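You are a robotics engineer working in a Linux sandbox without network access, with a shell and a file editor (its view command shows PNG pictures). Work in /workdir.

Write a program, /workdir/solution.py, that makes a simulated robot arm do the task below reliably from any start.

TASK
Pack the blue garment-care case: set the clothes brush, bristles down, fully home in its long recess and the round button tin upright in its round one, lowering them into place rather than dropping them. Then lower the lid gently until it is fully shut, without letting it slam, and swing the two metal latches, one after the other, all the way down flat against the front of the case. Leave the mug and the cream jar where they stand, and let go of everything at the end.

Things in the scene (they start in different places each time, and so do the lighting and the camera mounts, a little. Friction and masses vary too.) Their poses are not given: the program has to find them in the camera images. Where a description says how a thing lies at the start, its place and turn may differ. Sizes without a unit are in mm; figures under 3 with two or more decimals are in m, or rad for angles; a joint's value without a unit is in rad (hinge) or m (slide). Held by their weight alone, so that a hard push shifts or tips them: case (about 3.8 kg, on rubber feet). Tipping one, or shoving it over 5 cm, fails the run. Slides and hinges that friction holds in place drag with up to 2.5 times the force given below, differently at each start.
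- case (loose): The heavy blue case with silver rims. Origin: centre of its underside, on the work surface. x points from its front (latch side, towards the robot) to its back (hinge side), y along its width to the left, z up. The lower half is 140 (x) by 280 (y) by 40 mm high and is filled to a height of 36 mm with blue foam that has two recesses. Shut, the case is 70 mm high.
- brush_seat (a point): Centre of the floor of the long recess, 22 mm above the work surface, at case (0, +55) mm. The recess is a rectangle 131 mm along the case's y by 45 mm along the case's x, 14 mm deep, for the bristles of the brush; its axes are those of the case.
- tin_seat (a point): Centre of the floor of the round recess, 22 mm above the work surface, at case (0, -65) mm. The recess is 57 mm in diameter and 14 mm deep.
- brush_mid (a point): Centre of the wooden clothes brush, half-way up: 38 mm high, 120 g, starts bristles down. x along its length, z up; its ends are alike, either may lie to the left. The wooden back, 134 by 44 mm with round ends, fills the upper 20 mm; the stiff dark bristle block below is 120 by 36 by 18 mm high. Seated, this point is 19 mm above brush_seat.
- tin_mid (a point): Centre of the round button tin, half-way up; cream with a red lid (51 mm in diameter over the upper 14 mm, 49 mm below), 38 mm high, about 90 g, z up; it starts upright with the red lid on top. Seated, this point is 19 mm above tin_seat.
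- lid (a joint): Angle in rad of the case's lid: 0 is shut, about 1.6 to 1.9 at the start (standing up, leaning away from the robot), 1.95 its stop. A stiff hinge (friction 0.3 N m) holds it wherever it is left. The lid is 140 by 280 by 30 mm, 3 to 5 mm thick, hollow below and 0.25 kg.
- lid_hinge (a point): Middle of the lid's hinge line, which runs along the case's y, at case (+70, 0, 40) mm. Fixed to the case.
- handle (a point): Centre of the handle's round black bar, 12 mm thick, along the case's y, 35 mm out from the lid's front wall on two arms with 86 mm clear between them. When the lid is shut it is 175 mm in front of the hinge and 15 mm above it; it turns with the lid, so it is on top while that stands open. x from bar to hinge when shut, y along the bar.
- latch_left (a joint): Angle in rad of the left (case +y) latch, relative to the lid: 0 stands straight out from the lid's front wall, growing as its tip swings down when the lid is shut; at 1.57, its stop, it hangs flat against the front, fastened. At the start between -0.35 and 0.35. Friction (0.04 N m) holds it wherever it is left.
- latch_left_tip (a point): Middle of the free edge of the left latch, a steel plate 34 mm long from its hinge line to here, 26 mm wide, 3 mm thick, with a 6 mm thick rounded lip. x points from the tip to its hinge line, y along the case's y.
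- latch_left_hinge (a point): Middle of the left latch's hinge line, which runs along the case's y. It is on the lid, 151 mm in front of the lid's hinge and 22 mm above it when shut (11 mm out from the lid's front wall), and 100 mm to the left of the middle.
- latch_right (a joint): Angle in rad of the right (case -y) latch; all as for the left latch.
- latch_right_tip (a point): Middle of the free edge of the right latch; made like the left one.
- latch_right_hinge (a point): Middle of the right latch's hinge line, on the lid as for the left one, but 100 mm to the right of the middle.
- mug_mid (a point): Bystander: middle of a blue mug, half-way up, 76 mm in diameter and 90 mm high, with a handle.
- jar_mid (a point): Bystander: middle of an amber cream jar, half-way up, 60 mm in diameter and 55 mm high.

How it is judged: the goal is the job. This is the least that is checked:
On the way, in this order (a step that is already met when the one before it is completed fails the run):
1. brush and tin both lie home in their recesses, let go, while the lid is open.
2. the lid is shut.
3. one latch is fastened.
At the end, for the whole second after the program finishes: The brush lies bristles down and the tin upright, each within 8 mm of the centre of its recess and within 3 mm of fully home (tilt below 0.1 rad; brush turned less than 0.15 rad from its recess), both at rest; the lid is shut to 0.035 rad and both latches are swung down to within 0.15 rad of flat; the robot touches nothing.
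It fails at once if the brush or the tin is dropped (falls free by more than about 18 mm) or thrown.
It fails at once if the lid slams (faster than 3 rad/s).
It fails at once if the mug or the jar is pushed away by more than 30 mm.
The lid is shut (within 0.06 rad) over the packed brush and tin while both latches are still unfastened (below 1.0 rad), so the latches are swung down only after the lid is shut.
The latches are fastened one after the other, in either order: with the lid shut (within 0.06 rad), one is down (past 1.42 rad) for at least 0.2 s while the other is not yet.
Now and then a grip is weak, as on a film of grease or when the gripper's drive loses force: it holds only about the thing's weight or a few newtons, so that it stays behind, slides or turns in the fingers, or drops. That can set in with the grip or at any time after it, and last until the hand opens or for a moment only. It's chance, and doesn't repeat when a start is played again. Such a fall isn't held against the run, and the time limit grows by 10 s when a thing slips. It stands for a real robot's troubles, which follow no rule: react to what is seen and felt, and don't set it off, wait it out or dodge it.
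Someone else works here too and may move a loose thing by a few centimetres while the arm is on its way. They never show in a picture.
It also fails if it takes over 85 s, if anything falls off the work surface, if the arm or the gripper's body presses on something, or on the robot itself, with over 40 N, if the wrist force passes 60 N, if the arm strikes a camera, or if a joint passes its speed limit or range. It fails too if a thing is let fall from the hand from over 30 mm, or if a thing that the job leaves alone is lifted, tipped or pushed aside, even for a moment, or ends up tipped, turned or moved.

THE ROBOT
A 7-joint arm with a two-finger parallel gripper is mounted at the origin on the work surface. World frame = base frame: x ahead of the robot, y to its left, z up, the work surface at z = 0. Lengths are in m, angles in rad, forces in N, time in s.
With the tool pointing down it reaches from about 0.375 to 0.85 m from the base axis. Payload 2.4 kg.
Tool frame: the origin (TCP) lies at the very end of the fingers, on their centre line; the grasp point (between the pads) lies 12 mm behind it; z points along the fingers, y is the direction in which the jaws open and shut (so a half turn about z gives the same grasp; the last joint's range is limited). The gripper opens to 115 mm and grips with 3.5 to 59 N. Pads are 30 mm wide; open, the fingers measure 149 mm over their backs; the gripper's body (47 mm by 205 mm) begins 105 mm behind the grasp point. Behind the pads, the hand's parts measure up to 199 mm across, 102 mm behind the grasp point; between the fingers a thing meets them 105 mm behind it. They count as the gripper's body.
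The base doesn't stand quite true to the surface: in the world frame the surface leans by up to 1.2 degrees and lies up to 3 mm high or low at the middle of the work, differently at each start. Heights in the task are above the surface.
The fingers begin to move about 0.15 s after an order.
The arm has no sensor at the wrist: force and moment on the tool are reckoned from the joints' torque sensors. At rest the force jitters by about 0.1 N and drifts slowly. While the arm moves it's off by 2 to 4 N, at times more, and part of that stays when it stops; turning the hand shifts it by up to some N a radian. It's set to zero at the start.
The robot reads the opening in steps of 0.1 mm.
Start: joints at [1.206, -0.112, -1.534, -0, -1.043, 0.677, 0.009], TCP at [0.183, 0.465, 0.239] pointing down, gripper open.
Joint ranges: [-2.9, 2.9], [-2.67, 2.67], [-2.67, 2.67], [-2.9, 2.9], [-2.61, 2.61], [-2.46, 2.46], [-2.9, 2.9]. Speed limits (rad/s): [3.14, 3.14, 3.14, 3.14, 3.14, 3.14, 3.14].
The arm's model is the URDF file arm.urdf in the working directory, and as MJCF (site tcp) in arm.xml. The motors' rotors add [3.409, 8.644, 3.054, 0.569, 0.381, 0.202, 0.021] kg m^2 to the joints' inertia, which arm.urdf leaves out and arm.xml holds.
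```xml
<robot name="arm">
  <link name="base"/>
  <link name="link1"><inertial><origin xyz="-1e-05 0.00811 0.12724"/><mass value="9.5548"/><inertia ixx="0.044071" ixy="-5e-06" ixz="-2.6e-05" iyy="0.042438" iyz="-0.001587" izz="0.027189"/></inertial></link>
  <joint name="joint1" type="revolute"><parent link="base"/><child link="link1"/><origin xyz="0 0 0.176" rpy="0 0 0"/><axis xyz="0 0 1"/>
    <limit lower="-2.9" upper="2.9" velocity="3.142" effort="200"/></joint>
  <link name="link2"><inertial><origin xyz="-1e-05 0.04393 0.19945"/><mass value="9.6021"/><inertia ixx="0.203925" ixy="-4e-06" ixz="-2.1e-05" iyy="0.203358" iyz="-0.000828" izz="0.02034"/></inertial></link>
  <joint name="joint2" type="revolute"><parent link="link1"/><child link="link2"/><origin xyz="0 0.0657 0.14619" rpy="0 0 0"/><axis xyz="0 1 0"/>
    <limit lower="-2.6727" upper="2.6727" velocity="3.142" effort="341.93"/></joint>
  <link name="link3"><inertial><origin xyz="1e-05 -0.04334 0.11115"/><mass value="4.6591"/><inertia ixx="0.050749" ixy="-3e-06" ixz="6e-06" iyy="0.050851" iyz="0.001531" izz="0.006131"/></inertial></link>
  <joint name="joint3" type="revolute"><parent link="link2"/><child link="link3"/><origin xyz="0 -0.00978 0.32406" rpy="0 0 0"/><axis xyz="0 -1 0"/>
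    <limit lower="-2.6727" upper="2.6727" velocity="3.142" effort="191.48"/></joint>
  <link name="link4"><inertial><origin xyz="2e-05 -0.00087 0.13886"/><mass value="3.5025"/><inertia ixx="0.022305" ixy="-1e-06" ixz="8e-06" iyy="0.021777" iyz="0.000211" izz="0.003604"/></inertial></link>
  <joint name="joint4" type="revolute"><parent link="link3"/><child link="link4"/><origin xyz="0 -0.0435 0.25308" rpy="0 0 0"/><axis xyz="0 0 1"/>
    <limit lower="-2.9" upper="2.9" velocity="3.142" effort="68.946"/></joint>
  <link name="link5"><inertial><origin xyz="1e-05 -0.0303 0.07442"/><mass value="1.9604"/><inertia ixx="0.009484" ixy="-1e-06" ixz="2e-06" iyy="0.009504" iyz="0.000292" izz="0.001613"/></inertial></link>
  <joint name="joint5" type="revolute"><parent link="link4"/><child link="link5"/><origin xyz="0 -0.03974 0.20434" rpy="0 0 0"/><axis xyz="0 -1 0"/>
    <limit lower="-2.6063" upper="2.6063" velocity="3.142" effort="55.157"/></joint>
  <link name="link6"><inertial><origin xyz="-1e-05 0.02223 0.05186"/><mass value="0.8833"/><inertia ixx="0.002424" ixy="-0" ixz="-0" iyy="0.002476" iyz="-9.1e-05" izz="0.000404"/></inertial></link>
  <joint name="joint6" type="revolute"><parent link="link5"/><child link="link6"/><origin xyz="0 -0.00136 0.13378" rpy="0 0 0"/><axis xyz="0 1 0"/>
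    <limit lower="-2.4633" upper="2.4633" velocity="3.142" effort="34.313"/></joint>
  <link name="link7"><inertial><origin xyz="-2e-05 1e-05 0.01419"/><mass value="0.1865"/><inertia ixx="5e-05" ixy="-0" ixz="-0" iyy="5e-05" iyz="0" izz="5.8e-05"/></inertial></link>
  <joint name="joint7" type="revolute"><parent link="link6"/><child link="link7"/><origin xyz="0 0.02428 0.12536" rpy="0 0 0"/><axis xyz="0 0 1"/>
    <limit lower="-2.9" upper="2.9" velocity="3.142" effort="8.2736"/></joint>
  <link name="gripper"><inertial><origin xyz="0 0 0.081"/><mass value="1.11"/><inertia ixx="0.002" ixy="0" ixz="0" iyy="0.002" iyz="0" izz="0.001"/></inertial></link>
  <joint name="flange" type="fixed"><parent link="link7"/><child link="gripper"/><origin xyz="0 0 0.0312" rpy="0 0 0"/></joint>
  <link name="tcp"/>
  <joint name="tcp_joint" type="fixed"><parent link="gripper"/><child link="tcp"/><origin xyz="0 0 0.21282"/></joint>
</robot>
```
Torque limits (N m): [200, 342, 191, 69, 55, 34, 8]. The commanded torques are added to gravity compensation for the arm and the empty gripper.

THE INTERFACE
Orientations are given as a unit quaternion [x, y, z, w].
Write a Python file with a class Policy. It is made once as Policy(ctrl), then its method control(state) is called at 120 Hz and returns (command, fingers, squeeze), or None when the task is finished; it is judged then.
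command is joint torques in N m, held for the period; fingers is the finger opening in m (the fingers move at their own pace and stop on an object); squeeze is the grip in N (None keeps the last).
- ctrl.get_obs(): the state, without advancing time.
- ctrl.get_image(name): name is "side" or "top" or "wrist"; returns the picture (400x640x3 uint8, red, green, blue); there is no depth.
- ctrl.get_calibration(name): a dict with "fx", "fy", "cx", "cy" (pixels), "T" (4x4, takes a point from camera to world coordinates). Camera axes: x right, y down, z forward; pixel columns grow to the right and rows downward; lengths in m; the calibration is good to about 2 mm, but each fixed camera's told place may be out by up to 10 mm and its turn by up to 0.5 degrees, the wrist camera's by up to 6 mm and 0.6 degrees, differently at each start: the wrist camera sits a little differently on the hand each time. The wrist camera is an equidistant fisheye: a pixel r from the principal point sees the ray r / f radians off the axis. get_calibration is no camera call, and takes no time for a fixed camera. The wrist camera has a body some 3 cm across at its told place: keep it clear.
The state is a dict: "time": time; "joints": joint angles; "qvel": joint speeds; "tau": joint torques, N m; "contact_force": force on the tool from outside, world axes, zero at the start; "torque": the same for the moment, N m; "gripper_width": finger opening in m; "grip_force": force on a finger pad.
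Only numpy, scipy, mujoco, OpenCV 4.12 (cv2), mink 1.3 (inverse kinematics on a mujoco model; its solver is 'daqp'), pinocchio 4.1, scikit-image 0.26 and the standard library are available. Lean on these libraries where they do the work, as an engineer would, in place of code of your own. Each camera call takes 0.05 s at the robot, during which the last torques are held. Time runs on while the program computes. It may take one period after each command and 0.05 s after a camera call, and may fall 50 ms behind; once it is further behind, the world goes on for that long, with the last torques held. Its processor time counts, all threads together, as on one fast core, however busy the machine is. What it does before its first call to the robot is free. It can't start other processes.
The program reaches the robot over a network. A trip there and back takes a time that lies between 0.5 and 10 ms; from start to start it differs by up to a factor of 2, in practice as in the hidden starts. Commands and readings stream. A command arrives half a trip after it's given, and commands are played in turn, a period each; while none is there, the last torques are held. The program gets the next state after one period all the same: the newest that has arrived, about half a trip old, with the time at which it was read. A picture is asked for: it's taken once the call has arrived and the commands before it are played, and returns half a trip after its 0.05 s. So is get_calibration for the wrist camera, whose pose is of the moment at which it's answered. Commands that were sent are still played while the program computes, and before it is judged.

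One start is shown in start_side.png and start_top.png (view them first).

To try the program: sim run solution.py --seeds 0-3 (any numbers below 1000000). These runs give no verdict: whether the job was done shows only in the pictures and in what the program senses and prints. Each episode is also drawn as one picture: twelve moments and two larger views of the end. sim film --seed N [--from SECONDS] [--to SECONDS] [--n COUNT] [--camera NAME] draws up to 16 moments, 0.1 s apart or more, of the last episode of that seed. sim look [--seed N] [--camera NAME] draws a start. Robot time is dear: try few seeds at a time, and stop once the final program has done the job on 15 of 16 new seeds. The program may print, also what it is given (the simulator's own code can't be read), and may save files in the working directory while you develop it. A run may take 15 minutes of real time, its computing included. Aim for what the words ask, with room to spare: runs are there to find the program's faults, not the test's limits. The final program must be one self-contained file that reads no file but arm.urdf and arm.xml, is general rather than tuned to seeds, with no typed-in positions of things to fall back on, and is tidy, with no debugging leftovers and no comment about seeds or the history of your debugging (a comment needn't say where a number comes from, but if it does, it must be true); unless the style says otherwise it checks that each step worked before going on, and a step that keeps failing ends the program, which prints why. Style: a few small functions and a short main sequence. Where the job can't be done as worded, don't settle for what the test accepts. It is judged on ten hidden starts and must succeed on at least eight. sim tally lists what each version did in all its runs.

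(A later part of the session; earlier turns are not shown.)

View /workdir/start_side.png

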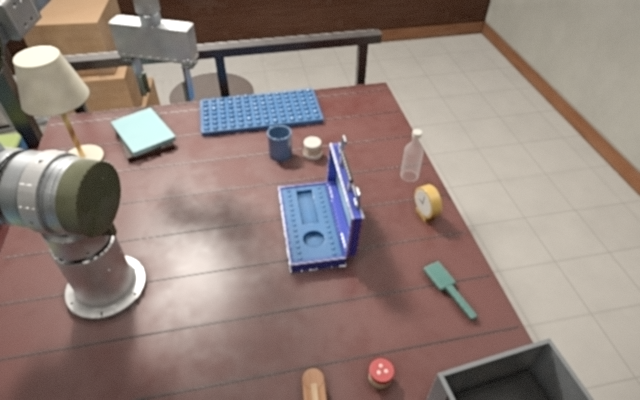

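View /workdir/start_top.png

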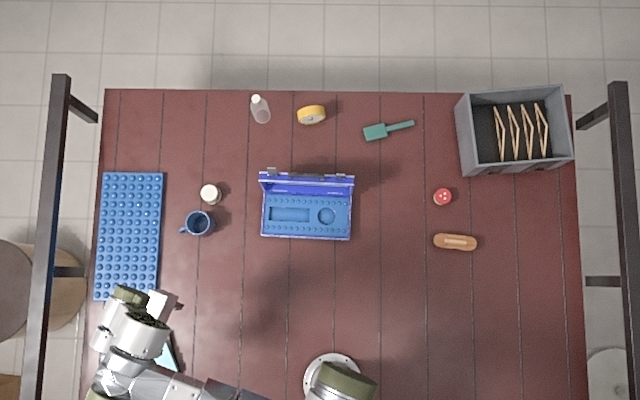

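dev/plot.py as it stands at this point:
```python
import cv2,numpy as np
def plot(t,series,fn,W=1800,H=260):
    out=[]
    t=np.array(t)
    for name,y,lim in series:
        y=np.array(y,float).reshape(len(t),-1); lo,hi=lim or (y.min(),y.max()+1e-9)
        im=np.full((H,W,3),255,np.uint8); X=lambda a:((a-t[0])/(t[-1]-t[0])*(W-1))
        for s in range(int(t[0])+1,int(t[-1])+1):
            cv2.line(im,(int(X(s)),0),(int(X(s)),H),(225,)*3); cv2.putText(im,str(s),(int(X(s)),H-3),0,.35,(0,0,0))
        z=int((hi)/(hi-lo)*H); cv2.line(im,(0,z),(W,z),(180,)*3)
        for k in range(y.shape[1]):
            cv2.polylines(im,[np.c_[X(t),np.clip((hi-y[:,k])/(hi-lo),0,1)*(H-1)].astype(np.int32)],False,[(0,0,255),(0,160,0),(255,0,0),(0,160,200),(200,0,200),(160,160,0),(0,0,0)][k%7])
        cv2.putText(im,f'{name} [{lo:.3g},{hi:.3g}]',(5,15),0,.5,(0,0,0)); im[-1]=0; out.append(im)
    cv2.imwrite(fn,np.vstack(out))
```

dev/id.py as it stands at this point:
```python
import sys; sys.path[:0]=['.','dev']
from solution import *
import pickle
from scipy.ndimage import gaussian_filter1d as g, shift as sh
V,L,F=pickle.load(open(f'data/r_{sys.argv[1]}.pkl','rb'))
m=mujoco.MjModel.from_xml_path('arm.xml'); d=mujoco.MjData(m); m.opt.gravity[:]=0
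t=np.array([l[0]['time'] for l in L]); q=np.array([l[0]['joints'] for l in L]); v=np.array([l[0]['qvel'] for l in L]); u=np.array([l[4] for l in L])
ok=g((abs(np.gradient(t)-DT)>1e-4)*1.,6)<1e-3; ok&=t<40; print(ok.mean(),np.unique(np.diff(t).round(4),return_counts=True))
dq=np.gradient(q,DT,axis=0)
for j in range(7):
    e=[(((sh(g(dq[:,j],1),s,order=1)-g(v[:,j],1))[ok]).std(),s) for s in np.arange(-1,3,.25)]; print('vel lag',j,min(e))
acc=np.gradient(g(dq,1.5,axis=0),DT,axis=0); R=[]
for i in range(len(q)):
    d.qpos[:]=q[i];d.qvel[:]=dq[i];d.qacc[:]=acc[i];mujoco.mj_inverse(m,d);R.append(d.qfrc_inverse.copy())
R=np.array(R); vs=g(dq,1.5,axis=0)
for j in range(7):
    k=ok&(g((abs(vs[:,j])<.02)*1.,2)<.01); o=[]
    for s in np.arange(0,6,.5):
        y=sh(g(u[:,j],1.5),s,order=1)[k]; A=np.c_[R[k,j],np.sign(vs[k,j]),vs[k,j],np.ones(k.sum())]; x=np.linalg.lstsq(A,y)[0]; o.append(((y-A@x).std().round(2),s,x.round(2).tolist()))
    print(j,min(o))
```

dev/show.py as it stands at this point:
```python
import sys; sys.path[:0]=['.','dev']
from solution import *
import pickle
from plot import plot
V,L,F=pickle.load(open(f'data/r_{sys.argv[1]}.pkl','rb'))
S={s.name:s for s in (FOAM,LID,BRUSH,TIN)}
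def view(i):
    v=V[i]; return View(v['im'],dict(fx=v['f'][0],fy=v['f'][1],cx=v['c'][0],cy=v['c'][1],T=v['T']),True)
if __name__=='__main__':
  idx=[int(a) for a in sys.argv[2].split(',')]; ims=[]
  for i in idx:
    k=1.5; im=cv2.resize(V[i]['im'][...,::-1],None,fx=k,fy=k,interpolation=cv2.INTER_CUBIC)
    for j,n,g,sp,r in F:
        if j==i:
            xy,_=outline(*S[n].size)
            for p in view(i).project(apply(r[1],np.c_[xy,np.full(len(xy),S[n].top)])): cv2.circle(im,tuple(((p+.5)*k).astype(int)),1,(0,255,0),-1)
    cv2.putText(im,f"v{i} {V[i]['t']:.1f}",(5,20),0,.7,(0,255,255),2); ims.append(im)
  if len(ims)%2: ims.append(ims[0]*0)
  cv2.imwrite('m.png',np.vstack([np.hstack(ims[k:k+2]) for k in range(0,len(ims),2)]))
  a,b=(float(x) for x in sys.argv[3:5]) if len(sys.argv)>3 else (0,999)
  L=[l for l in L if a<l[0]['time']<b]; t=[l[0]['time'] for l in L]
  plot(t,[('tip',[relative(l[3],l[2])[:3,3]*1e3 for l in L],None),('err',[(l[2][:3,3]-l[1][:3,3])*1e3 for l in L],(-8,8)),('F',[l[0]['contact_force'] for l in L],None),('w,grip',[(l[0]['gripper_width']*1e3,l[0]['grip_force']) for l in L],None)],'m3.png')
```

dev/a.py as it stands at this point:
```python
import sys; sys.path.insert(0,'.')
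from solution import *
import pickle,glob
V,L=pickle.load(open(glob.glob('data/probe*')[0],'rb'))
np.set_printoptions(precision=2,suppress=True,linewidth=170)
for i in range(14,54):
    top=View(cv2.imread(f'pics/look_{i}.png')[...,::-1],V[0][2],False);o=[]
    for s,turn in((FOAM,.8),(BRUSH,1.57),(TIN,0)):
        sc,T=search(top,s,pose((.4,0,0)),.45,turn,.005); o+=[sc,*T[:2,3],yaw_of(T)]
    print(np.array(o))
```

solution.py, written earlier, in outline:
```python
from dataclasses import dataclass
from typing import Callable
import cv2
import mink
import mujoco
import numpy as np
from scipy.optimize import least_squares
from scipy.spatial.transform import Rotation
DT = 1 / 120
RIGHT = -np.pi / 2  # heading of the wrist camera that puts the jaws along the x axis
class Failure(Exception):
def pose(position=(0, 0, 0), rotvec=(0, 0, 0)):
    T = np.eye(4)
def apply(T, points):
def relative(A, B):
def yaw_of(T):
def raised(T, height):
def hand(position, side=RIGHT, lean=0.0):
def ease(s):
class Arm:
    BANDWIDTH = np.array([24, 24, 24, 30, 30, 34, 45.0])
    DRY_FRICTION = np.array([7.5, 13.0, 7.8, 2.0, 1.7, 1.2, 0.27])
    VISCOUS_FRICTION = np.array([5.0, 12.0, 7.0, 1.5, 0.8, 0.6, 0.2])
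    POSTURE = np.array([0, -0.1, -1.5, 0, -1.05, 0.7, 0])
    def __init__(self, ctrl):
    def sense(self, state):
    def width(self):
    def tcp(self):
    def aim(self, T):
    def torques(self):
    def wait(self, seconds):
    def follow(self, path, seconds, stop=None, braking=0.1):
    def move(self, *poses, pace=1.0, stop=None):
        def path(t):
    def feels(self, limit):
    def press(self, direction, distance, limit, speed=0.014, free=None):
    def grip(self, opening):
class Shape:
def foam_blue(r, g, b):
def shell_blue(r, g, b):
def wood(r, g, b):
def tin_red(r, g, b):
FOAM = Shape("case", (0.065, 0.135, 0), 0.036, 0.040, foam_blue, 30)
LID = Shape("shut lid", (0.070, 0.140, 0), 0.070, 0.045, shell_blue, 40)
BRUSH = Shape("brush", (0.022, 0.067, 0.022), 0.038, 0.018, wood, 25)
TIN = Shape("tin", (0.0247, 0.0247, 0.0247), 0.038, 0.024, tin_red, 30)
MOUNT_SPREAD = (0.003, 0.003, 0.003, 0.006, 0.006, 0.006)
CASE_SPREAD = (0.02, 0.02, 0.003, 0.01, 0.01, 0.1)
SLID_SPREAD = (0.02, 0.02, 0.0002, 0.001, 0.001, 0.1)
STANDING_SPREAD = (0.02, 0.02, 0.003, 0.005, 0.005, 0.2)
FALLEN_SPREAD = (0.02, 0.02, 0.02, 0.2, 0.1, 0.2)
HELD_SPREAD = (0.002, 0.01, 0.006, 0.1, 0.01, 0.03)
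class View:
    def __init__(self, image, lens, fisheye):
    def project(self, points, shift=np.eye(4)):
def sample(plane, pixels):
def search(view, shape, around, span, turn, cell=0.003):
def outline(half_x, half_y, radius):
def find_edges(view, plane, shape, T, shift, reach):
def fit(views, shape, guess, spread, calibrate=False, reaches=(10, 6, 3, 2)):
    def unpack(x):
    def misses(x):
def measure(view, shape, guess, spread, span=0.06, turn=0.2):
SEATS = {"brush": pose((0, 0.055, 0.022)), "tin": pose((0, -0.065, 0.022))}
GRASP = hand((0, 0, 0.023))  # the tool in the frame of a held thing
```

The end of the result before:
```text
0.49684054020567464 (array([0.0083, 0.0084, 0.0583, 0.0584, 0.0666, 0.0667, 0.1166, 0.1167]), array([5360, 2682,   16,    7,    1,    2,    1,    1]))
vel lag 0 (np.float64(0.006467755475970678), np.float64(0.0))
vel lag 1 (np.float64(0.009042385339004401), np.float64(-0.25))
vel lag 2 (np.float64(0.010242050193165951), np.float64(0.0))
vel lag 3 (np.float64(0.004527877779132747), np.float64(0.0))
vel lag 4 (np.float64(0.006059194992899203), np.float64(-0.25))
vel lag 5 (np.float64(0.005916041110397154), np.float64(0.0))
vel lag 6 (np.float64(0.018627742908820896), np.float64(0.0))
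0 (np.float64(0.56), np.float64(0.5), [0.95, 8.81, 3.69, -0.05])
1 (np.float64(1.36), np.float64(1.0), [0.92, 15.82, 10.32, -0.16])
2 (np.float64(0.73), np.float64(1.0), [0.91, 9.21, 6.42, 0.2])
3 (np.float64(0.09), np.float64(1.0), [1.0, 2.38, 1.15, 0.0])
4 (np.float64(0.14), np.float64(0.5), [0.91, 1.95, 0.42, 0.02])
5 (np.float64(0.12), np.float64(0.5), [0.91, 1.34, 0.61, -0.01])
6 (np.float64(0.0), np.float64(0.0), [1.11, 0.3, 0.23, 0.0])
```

```bash
cd /workdir; cat >> dev/id.py <<'E'
from plot import plot
k=(t>58.2)&(t<59.1)
tau=np.array([l[0]['tau'] for l in L])
plot(t[k],[(f'j{j+1} u, M acc, 100*qvel, 100*dq, tau',np.c_[u[k,j],R[k,j],s*v[k,j],s*dq[k,j],tau[k,j]-tau[k,j].mean()],None) for j,s in ((1,200),(2,100),(4,20),(5,10))],'m3.png',H=300)
E
python dev/id.py 5cbd8f >/dev/null
```

View /workdir/m3.png

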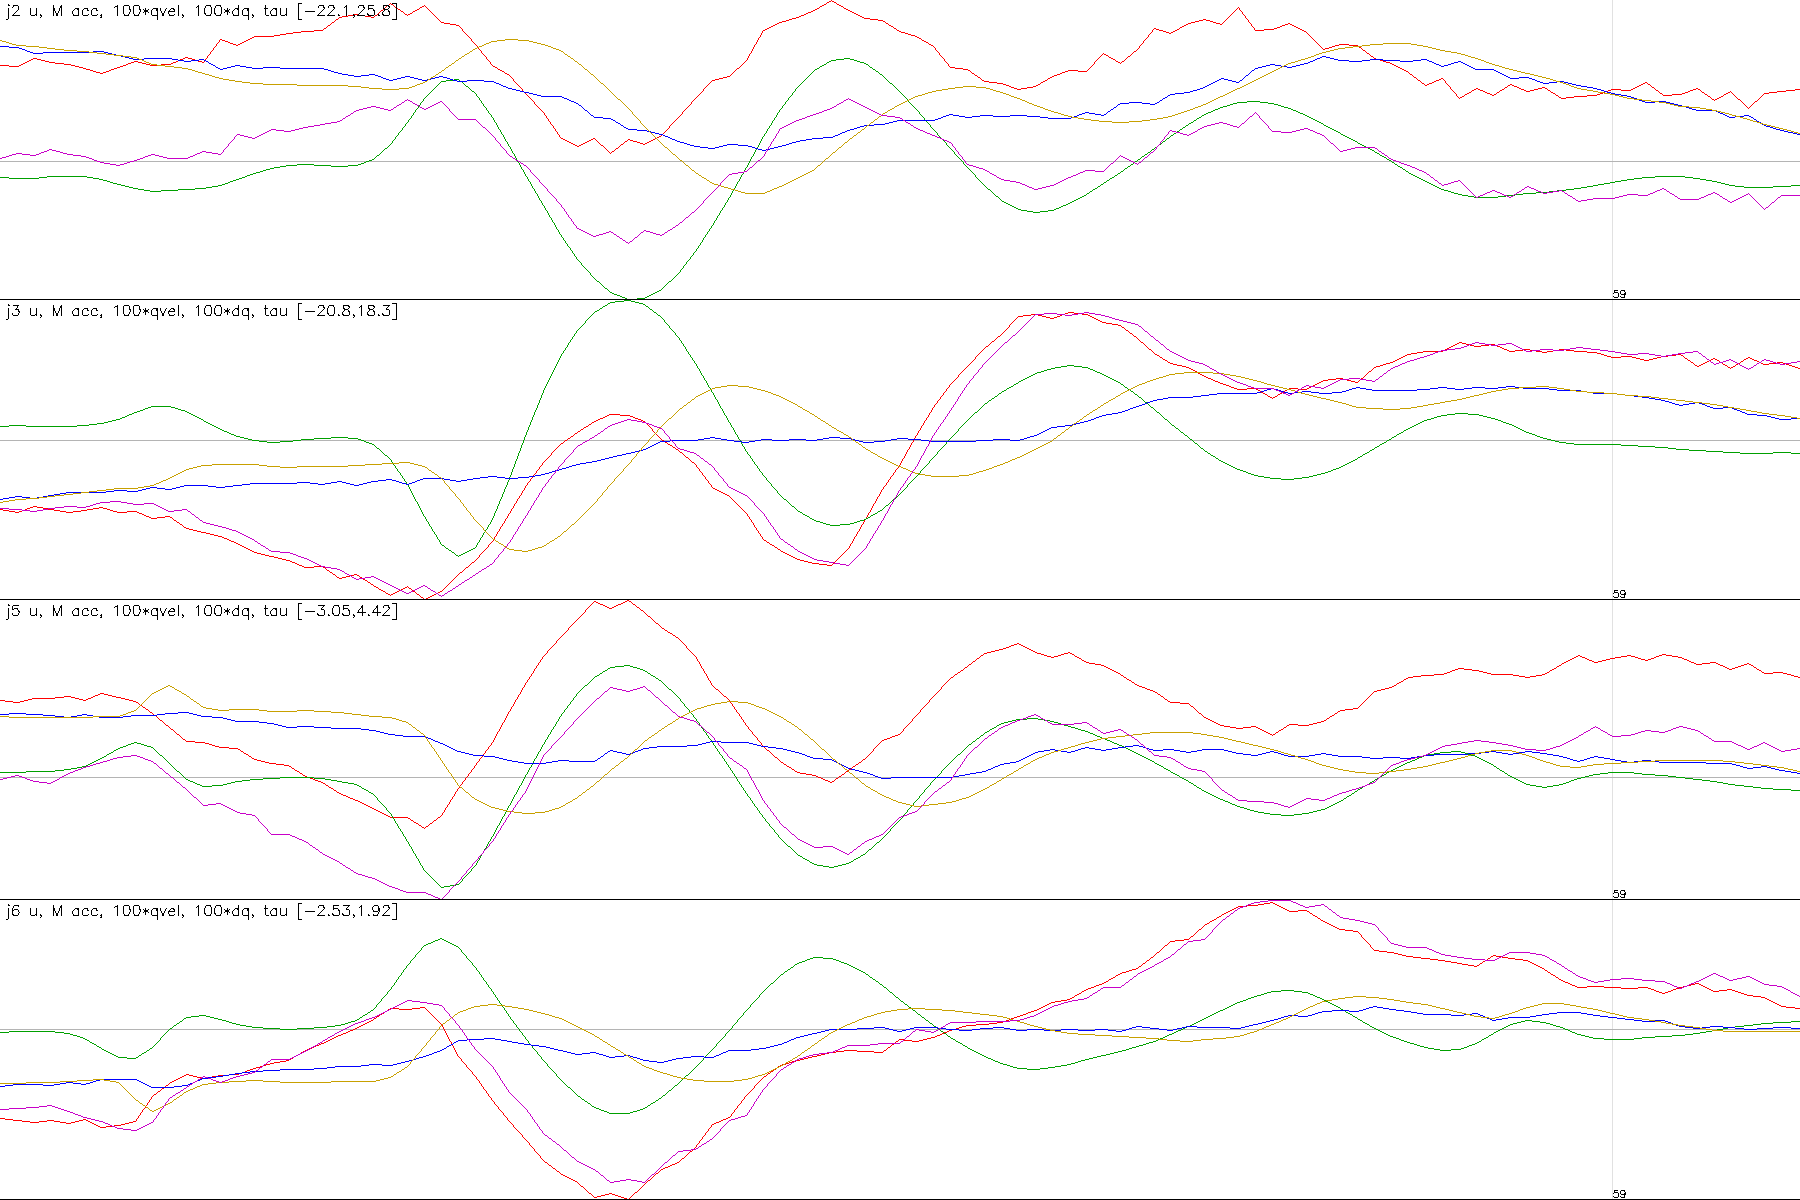

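```bash
cd /workdir; cat > dev/lin.py <<'E'
import numpy as np,mujoco,scipy.linalg as sl
m=mujoco.MjModel.from_xml_path('arm.xml'); d=mujoco.MjData(m); DT=1/120
K=np.diag([5700,5700,3450,1100,1040,700,300.]); B=np.diag(m.dof_armature); I=np.eye(7); Z=0*I
def run(q,w,z,lam,kl,delay):
    d.qpos[:]=q; mujoco.mj_forward(m,d); Mf=np.zeros((7,7))
    for i in range(7): r=np.zeros(7); mujoco.mj_mulM(m,d,r,I[i].copy()); Mf[i]=r
    M=Mf-B; Mi=np.linalg.inv(M); Bi=np.linalg.inv(B); D=K*0.008; Fv=np.diag([4,10,6.4,1.1,.4,.6,.2])
    A=np.block([[Z,Z,I,Z,Z],[Z,Z,Z,I,Z],[-Mi@K,Mi@K,-Mi@D,Mi@D,Z],[Bi@K,-Bi@K,Bi@D,-Bi@(D+Fv),Bi],[Z]*5]); E=sl.expm(A*DT)
    W=np.diag(w*np.array([1,1,1,1.25,1.25,1.4,1.9])); n=28
    def step(x):
        s,h,I_,qp,u1,u2=x[:n],x[n:n+7],x[n+7:n+14],x[n+14:n+21],x[n+21:n+28],x[n+28:]
        h=h+DT*s[21:]; h=h+min(1,lam*DT)*(s[:7]-h); sp=-Mf@W@W@h; I_=I_+4*DT*sp
        u=sp+I_-Mf@W@(z*s[21:]+kl*(s[:7]-qp)/DT)
        return np.r_[(E@np.r_[s,[u,u1,u2][delay]])[:n],h,I_,s[:7],u,u1]
    ev=np.linalg.eigvals(np.array([step(e) for e in np.eye(n+35)]).T); s=np.log(ev[abs(ev)>1e-6].astype(complex))/DT
    s=s[abs(s.imag)>3]; i=np.argmax(s.real); return f'{s[i].real:.1f}@{abs(s[i].imag):.0f}'
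for w,z,lam,kl in [(24,1.6,120,0),(24,1.6,4,0),(24,1.6,8,0),(18,1.6,120,0),(18,1.6,6,0),(18,1.2,6,0),(24,1,6,.6),(24,1.6,6,.6),(24,1.2,120,.6),(20,1.0,120,.6),(20,1.2,10,.4),(20,1.2,10,.8),(20,1,6,1),(16,1.2,10,.6),(20,1.4,6,.3)]:
    print(w,z,lam,kl,[run(q,w,z,lam,kl,dl) for q in ([0,-.3,-2.1,0,-1,.3,1.5],[0,.6,-1,0,-.7,.8,1.5]) for dl in (1,2)])
E
python dev/lin.py
cat > dev/t2.py <<'E'
import sys; sys.argv[1:]=['5cbd8f']
sys.path[:0]=['.','dev']
from show import *
import solution as so
np.set_printoptions(precision=1,suppress=True,linewidth=190)
def pp(T): return np.r_[T[:3,3]*1e3,Rotation.from_matrix(T[:3,:3]).as_rotvec()*57.3]
orig=so.find_edges
def mk(mode):
  def fe(view,plane,shape,T,shift,reach):
    p,e,n=orig(view,plane,shape,T,shift,reach)
    if mode=='none' or len(p)==0: return p,e,n
    st=np.arange(-3.5,3.6,.5); prof=np.stack([sample(c,e[:,None]+st[:,None]*n[:,None]) for c in view.rgb],-1)
    dv=prof[:,:2].mean(1)-prof[:,-2:].mean(1)
    if mode=='chroma': dv-=dv.mean(1,keepdims=True)
    s=(prof*dv[:,None]).sum(-1); fall=np.maximum(s[:,:-3]-s[:,3:],0)**2; c=(st[:-3]+st[3:])/2
    off=(fall*c).sum(1)/(fall.sum(1)+1e-9)
    return p,e+off[:,None]*n,n
  return fe
C=V[4]['case']
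for mode in ('none','rgb','chroma'):
    so.find_edges=mk(mode); print(mode)
    r=fit([view(i) for i in range(3)],FOAM,C,CASE_SPREAD,True); print(' case',round(r[0],2),pp(r[1]),pp(r[2]))
    TIN.size=(.0255,)*3
    for j,n,g,sp,r in F:
        if n in('brush','tin') and j in (4,5,6,7,8,11,12,13,14,15,16,17,18,22):
            ref=V[j]['tcp']@np.linalg.inv(GRASP) if j in (6,11,16) else C
            g=ref@pose(relative(ref,r[1])[:3,3],(0,0,yaw_of(relative(ref,r[1]))))
            a=fit([view(j)],S[n],g,(.02,.02,.05,.2,.01,.2)); b=fit([view(j)],S[n],g,(.02,.02,.05,.005,.005,.2))
            print('  ',j,n,pp(relative(ref,a[1])),pp(relative(ref,b[1]))[:3],round(b[0],2))
E
python dev/t2.py
```

```text
24 1.6 120 0 ['-0.9@29', '7.4@68', '1.4@24', '7.4@68']
24 1.6 4 0 ['-3.8@133', '10.0@92', '-4.1@21', '11.9@89']
24 1.6 8 0 ['-3.9@134', '9.9@92', '-2.8@20', '11.8@90']
18 1.6 120 0 ['-5.2@26', '-3.1@25', '-1.7@22', '-0.6@22']
18 1.6 6 0 ['-7.7@4', '-1.9@90', '-6.0@19', '2.6@86']
18 1.2 6 0 ['-7.1@17', '-5.2@19', '-3.6@17', '-2.6@17']
24 1 6 0.6 ['-9.1@94', '11.2@69', '-8.8@22', '11.2@69']
24 1.6 6 0.6 ['0.4@110', '17.3@77', '0.4@110', '17.3@77']
24 1.2 120 0.6 ['-1.2@35', '11.5@69', '0.9@29', '11.5@69']
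20 1.0 120 0.6 ['-3.9@34', '2.4@62', '-1.0@29', '2.4@62']
20 1.2 10 0.4 ['-10.1@4', '2.5@66', '-6.3@20', '2.5@66']
20 1.2 10 0.8 ['-5.9@4', '8.0@70', '-5.8@4', '8.0@70']
20 1 6 1 ['-5.6@4', '8.7@70', '-5.5@4', '8.7@70']
16 1.2 10 0.6 ['-5.3@5', '-3.6@64', '-5.2@5', '-3.6@64']
20 1.4 6 0.3 ['-7.6@4', '3.5@68', '-7.3@21', '3.5@68']
none
 case 0.9 [542.7  78.1  -2.5   0.6   0.1 -11.8] [-1.5 -4.3 -1.6  0.3  0.  -0.1]
   4 brush [ 157.5 -338.6    0.8   -2.4    0.    -9.7] [ 157.6 -337.9   -0.3] 1.0
   5 brush [ 157.7 -338.1    0.6   -2.4    0.    -9.7] [ 157.8 -337.3   -0.8] 1.0
   6 brush [ 0.7  2.4 -4.3  2.7  0.   0.2] [ 0.7  1.2 -2.2] 0.92
   7 brush [ 1.6 18.  24.2 -5.4 -0.  -0.2] [ 1.7 20.7 19.5] 1.0
   8 brush [ 1.  16.6 26.9 -6.3  0.1 -0.3] [ 1.1 19.6 21.6] 0.85
   11 brush [ 0.7 -1.1  2.2 -1.8  0.1  0.2] [ 0.7 -0.3  0.8] 0.77
   12 brush [ 2.1 58.1 15.7  6.6  0.   0.2] [ 2.  55.2 18.9] 1.0
   13 brush [ 0.9 55.6 18.1  3.6  0.1 -0. ] [ 0.9 54.4 19.8] 0.99
   14 tin [ -31.5 -314.    -6.8    1.3    0.1   11.7] [ -31.7 -310.1  -18.4] 0.9
   15 tin [ -29.8 -315.9  -11.8  -11.3   -1.2   13.9] [ -31.  -308.9  -16.8] 0.89
   16 tin [  1.7   6.8 -22.5  -9.5  -0.    1.3] [  1.9  13.5 -27.3] 0.7
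   17 tin [  0.6 -58.5  -3.9  -2.6   0.1  -4. ] [  0.7 -57.1  -4.2] 0.98
   18 tin [ -0.7 -60.9   8.9   4.2  -0.2  -8.1] [ -0.5 -58.8   0.9] 0.94
   22 tin [  1.2 -62.6   4.   -8.5  -0.    2.2] [  1.3 -57.3   1. ] 0.92
rgb
 case 0.85 [543.   77.6  -6.8   0.7   0.5 -12.1] [-0.7 -4.6 -0.8  0.3 -0.   0.1]
   4 brush [ 157.7 -337.5   -1.    -0.4   -0.    -9.6] [ 157.7 -337.4   -1.2] 1.0
   5 brush [ 157.8 -337.2   -1.    -1.1    0.1   -9.6] [ 157.9 -336.8   -1.6] 1.0
   6 brush [ 0.7  0.5 -1.7 -0.  -0.2  0.1] [ 0.7  0.6 -1.7] 0.88
   7 brush [ 1.5 15.2 30.8 -7.   0.  -0.3] [ 1.6 18.9 24.1] 0.81
   8 brush [ 1.  14.6 31.4 -7.1  0.1 -0.4] [ 1.2 18.3 24.6] 0.72
   11 brush [ 0.7 -2.3  5.2 -3.9 -0.1  0.1] [ 0.7 -0.8  3.2] 0.85
   12 brush [ 2.  55.  22.4  1.1  0.1 -0.1] [ 2.  54.6 22.8] 1.0
   13 brush [ 0.9 54.5 22.2  0.9  0.1 -0. ] [ 0.9 54.2 22.7] 0.97
   14 tin [ -30.3 -316.6  -11.2  -13.6   -1.3   10.1] [ -31.6 -308.9  -15.2] 0.82
   15 tin [ -30.4 -312.6  -12.4   -8.7   -0.8   11.9] [ -31.2 -307.9  -14.3] 0.74
   16 tin [  1.3   4.4 -16.  -12.4   0.1  -2.9] [  1.6  13.4 -22.7] 0.48
   17 tin [ -0.3 -65.6   8.6 -12.    0.5  -7.3] [  0.5 -58.2   3.7] 0.73
   18 tin [ -1.  -64.7  14.7  -0.2   0.   -3.6] [ -0.7 -59.5   6.4] 0.68
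   22 tin [  0.6 -65.5  12.  -11.5   0.1  -2.6] [  1.1 -57.6   5.9] 0.63
chroma
 case 0.9 [543.   78.9  -1.5   0.8   0.1 -12. ] [-0.6 -4.9 -1.1  0.2 -0.1 -0. ]
   4 brush [ 157.6 -338.4    0.4   -2.3   -0.    -9.7] [ 157.7 -337.6   -0.7] 1.0
   5 brush [ 157.7 -337.8    0.2   -2.5    0.    -9.7] [ 157.8 -337.    -1.2] 1.0
   6 brush [ 0.6  0.9 -1.8  0.5  0.   0.1] [ 0.6  0.8 -1.6] 0.99
   7 brush [ 1.2 14.3 32.5 -8.9  0.  -0.4] [ 1.5 19.1 24.1] 0.77
   8 brush [ 0.8 14.  32.7 -8.9  0.1 -0.4] [ 0.9 18.3 24.9] 0.65
   11 brush [ 0.7 -2.5  5.1 -3.2  0.  -0. ] [ 0.7 -1.2  2.9] 0.96
   12 brush [ 1.9 54.5 23.1  1.7  0.  -0. ] [ 1.8 53.9 23.9] 1.0
   13 brush [ 0.8 53.6 22.9  0.6  0.  -0.1] [ 0.8 53.4 23.2] 1.0
   14 tin [ -30.4 -317.   -11.1  -11.9   -1.2   10.2] [ -31.6 -310.3  -14.4] 1.0
   15 tin [ -30.1 -315.5   -9.4  -10.    -1.1   14.3] [ -31.2 -309.6  -12.7] 0.97
   16 tin [  1.3   3.4 -15.6 -11.9   0.1  -1.1] [  1.5  11.7 -21.3] 0.58
   17 tin [ -0.  -65.7   8.7 -10.4   0.4  -4.2] [  0.5 -59.4   4.9] 0.92
   18 tin [ -1.1 -64.7  16.7   1.4  -0.   -3.5] [ -0.6 -60.6   7.3] 0.83
   22 tin [  1.  -66.7  12.2 -11.9   0.    2.3] [  1. -59.   7.] 0.77
```

```bash
cd /workdir; cat > dev/a.py <<'E'
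import sys; sys.argv[1:]=['5cbd8f']
sys.path[:0]=['.','dev']
from show import *
C=V[4]['case']; out=[]
TIN.size=(.0255,)*3
for j,T in ((15,C@pose((-.032,-.318,-.002))),(16,V[16]['tcp']@np.linalg.inv(GRASP)@pose((.001,0,-.006))),(18,C@pose((-.001,-.065,.023)))):
    v=view(j); c=v.project(apply(T,[[0,0,.03]]))[0].astype(int); k=6
    im=cv2.resize(V[j]['im'][c[1]-55:c[1]+55,c[0]-52:c[0]+52,::-1],None,fx=k,fy=k,interpolation=cv2.INTER_CUBIC); raw=im.copy()
    xy,_=outline(*TIN.size)
    for z,col in((.038,(0,255,0)),(.024,(255,255,0))):
        for p in v.project(apply(T,np.c_[xy,np.full(len(xy),z)])): cv2.circle(im,tuple(((p+.5-c+(52,55))*k).astype(int)),1,col,-1)
    out.append(np.vstack([raw,im]))
cv2.imwrite('m.png',np.hstack(out))
E
python dev/a.py
```

View /workdir/m.png

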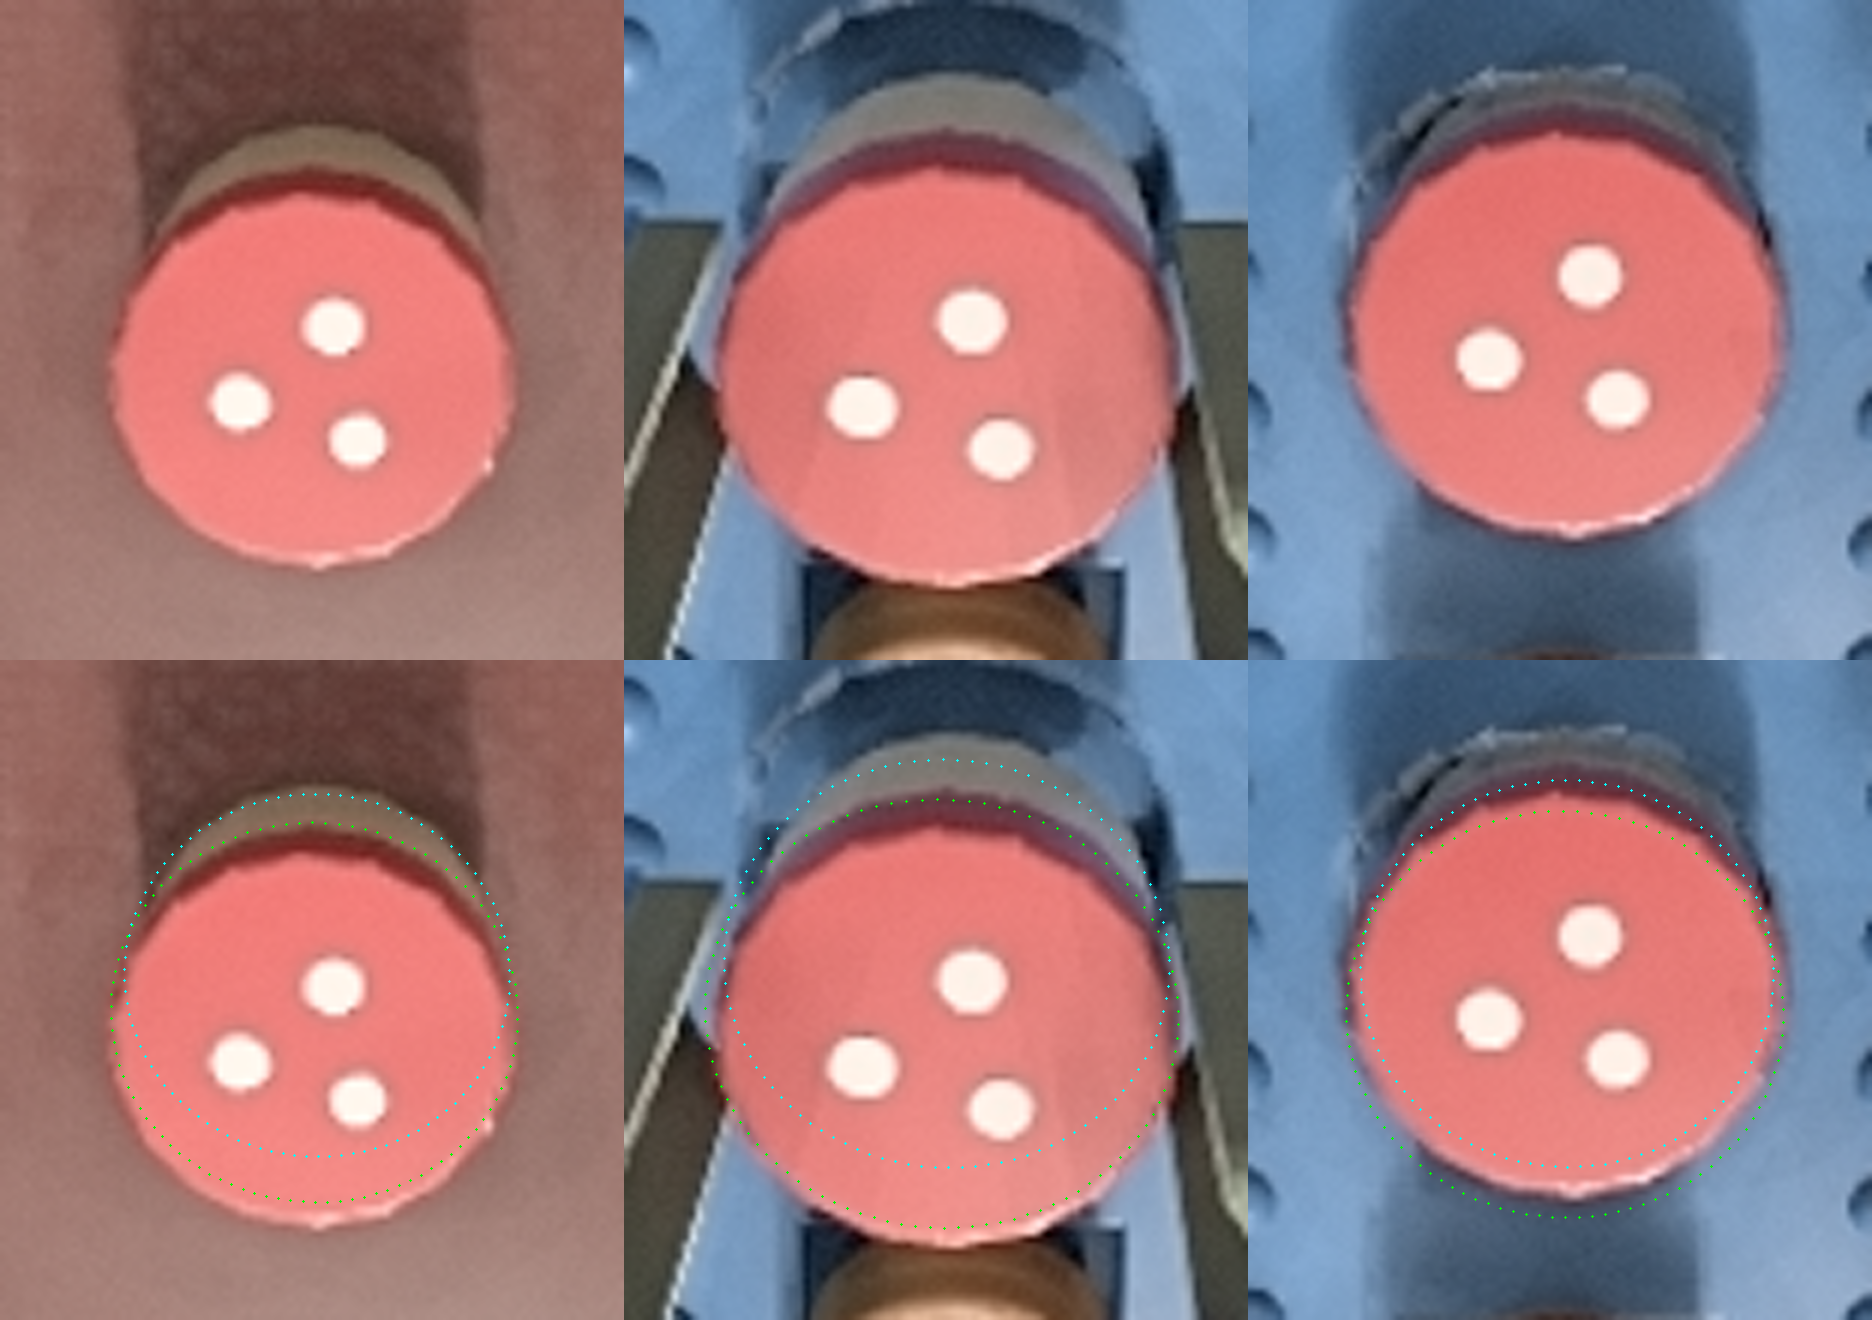

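```bash
cd /workdir; sed -i 's/TIN.size=(.0255,)\*3/TIN.size=(.025,)*3; TIN.flank=.038/; s/for j,n,g,sp,r in F:/for j,n,g,sp,r in F[5:]:/; s/(4,5,6,7,8,11,12,13,14,15,16,17,18,22)/(6,11,12,13,14,15,16,17,18,19,20,22,23,24)/' dev/t2.py; python dev/t2.py; sed -i 's/^for w,z,lam,kl in .*/for w,z,lam,kl in [(18,1.2,8,.35),(18,1.3,6,.2),(17,1.3,8,.3),(19,1.1,6,.3)]:/' dev/lin.py; python dev/lin.py
```

```text
none
 case 0.9 [542.7  78.1  -2.5   0.6   0.1 -11.8] [-1.5 -4.3 -1.6  0.3  0.  -0.1]
   6 brush [ 0.7  2.4 -4.3  2.7  0.   0.2] [ 0.7  1.2 -2.2] 0.92
   11 brush [ 0.7 -1.1  2.2 -1.8  0.1  0.2] [ 0.7 -0.3  0.8] 0.77
   12 brush [ 2.1 58.1 15.7  6.6  0.   0.2] [ 2.  55.2 18.9] 1.0
   13 brush [ 0.9 55.6 18.1  3.6  0.1 -0. ] [ 0.9 54.4 19.8] 0.99
   14 tin [ -31.4 -315.6   -3.6    0.7    0.1   11.5] [ -31.3 -316.3   -3. ] 0.96
   15 tin [ -31.7 -314.4   -3.4    2.4   -0.1    8.9] [ -31.6 -316.5   -1.7] 0.99
   16 tin [  1.1   7.5 -14.7   3.5  -0.2  -1.9] [  1.    4.5 -12.7] 0.86
   17 tin [  0.8 -57.    7.1   8.9  -0.4  -6.7] [  0.1 -64.   11.2] 1.0
   18 tin [ -0.6 -61.4  11.3   4.8  -0.3  -6. ] [ -1.  -65.3  13.8] 0.99
   19 tin [ -0.4 -62.1  11.9   4.3  -0.2  -4.8] [ -0.7 -65.8  14.5] 1.0
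   20 tin [  1.1 -56.7   7.    9.4  -0.3  -6. ] [  0.5 -63.5  10. ] 0.98
   22 tin [  0.8 -60.8  12.2   4.9  -0.2  -4.5] [  0.4 -65.   14.9] 1.0
   23 tin [  0.9 -58.2   7.8   8.   -0.2  -3.9] [  0.5 -64.2  11.3] 1.0
   24 tin [ -0.8 -62.2  12.3   4.4  -0.2  -5. ] [ -1.1 -65.7  14.6] 1.0
rgb
 case 0.85 [543.   77.6  -6.8   0.7   0.5 -12.1] [-0.7 -4.6 -0.8  0.3 -0.   0.1]
   6 brush [ 0.7  0.5 -1.7 -0.  -0.2  0.1] [ 0.7  0.6 -1.7] 0.88
   11 brush [ 0.7 -2.3  5.2 -3.9 -0.1  0.1] [ 0.7 -0.8  3.2] 0.85
   12 brush [ 2.  55.  22.4  1.1  0.1 -0.1] [ 2.  54.6 22.8] 1.0
   13 brush [ 0.9 54.5 22.2  0.9  0.1 -0. ] [ 0.9 54.2 22.7] 0.97
   14 tin [ -31.4 -313.5   -2.6    1.5    0.2   11.6] [ -31.2 -314.7   -1.7] 0.96
   15 tin [ -32.2 -311.3   -3.3    4.4    0.4   10.5] [ -31.7 -314.2   -2.1] 0.8
   16 tin [ 0.9  5.4 -9.8  1.2 -0.  -0.1] [ 0.9  4.3 -9.1] 0.7
   17 tin [ -0.  -64.   18.7   1.9  -0.1  -4.6] [ -0.2 -65.6  20. ] 0.98
   18 tin [ -1.  -65.   18.6   1.3  -0.1  -3.5] [ -1.1 -66.2  19.4] 0.93
   19 tin [ -0.9 -65.2  18.5   1.2  -0.   -2.5] [ -0.9 -66.3  19.3] 0.89
   20 tin [  0.4 -64.5  19.6   1.6  -0.1  -3.6] [  0.2 -65.8  20.6] 0.98
   22 tin [  0.3 -64.   18.9   1.9  -0.1  -1.1] [  0.2 -65.7  20. ] 0.89
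   23 tin [  0.2 -65.2  20.2   0.9  -0.1  -2.3] [  0.2 -65.9  20.8] 0.97
   24 tin [ -1.1 -65.2  18.8   1.3  -0.1  -3.2] [ -1.2 -66.3  19.6] 0.97
chroma
 case 0.9 [543.   78.9  -1.5   0.8   0.1 -12. ] [-0.6 -4.9 -1.1  0.2 -0.1 -0. ]
   6 brush [ 0.6  0.9 -1.8  0.5  0.   0.1] [ 0.6  0.8 -1.6] 0.99
   11 brush [ 0.7 -2.5  5.1 -3.2  0.  -0. ] [ 0.7 -1.2  2.9] 0.96
   12 brush [ 1.9 54.5 23.1  1.7  0.  -0. ] [ 1.8 53.9 23.9] 1.0
   13 brush [ 0.8 53.6 22.9  0.6  0.  -0.1] [ 0.8 53.4 23.2] 1.0
   14 tin [ -31.5 -314.4   -1.5    2.4    0.2   11.3] [ -31.2 -316.3    0. ] 1.0
   15 tin [ -32.1 -312.7   -0.9    5.5    0.3    6.6] [ -31.7 -316.5    0.5] 1.0
   16 tin [ 0.9  4.9 -9.3  2.2 -0.1 -0.8] [ 0.8  3.  -7.9] 0.9
   17 tin [  0.  -64.4  19.4   2.8  -0.2  -5.8] [ -0.2 -66.8  21.3] 1.0
   18 tin [ -0.9 -66.3  19.8   1.1  -0.2  -4.1] [ -1.1 -67.2  20.5] 1.0
   19 tin [ -0.8 -66.8  20.    1.   -0.2  -3.2] [ -0.9 -67.6  20.6] 1.0
   20 tin [  0.4 -64.5  19.5   2.5  -0.2  -4.8] [  0.2 -66.5  20.9] 1.0
   22 tin [  0.3 -65.8  20.4   1.3  -0.2  -1.6] [  0.2 -66.9  21.2] 1.0
   23 tin [  0.4 -65.4  20.3   1.7  -0.2  -3.2] [  0.2 -66.8  21.3] 1.0
   24 tin [ -1.1 -66.6  20.2   1.   -0.2  -3.5] [ -1.2 -67.3  20.7] 1.0
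18 1.2 8 0.35 ['-8.7@4', '-2.6@63', '-8.0@18', '-2.6@63']
18 1.3 6 0.2 ['-9.5@4', '-3.8@62', '-7.2@18', '-2.3@81']
17 1.3 8 0.3 ['-7.3@5', '-4.7@63', '-7.0@5', '-4.1@80']
19 1.1 6 0.3 ['-14.2@20', '-1.9@61', '-6.7@18', '-1.9@61']
```

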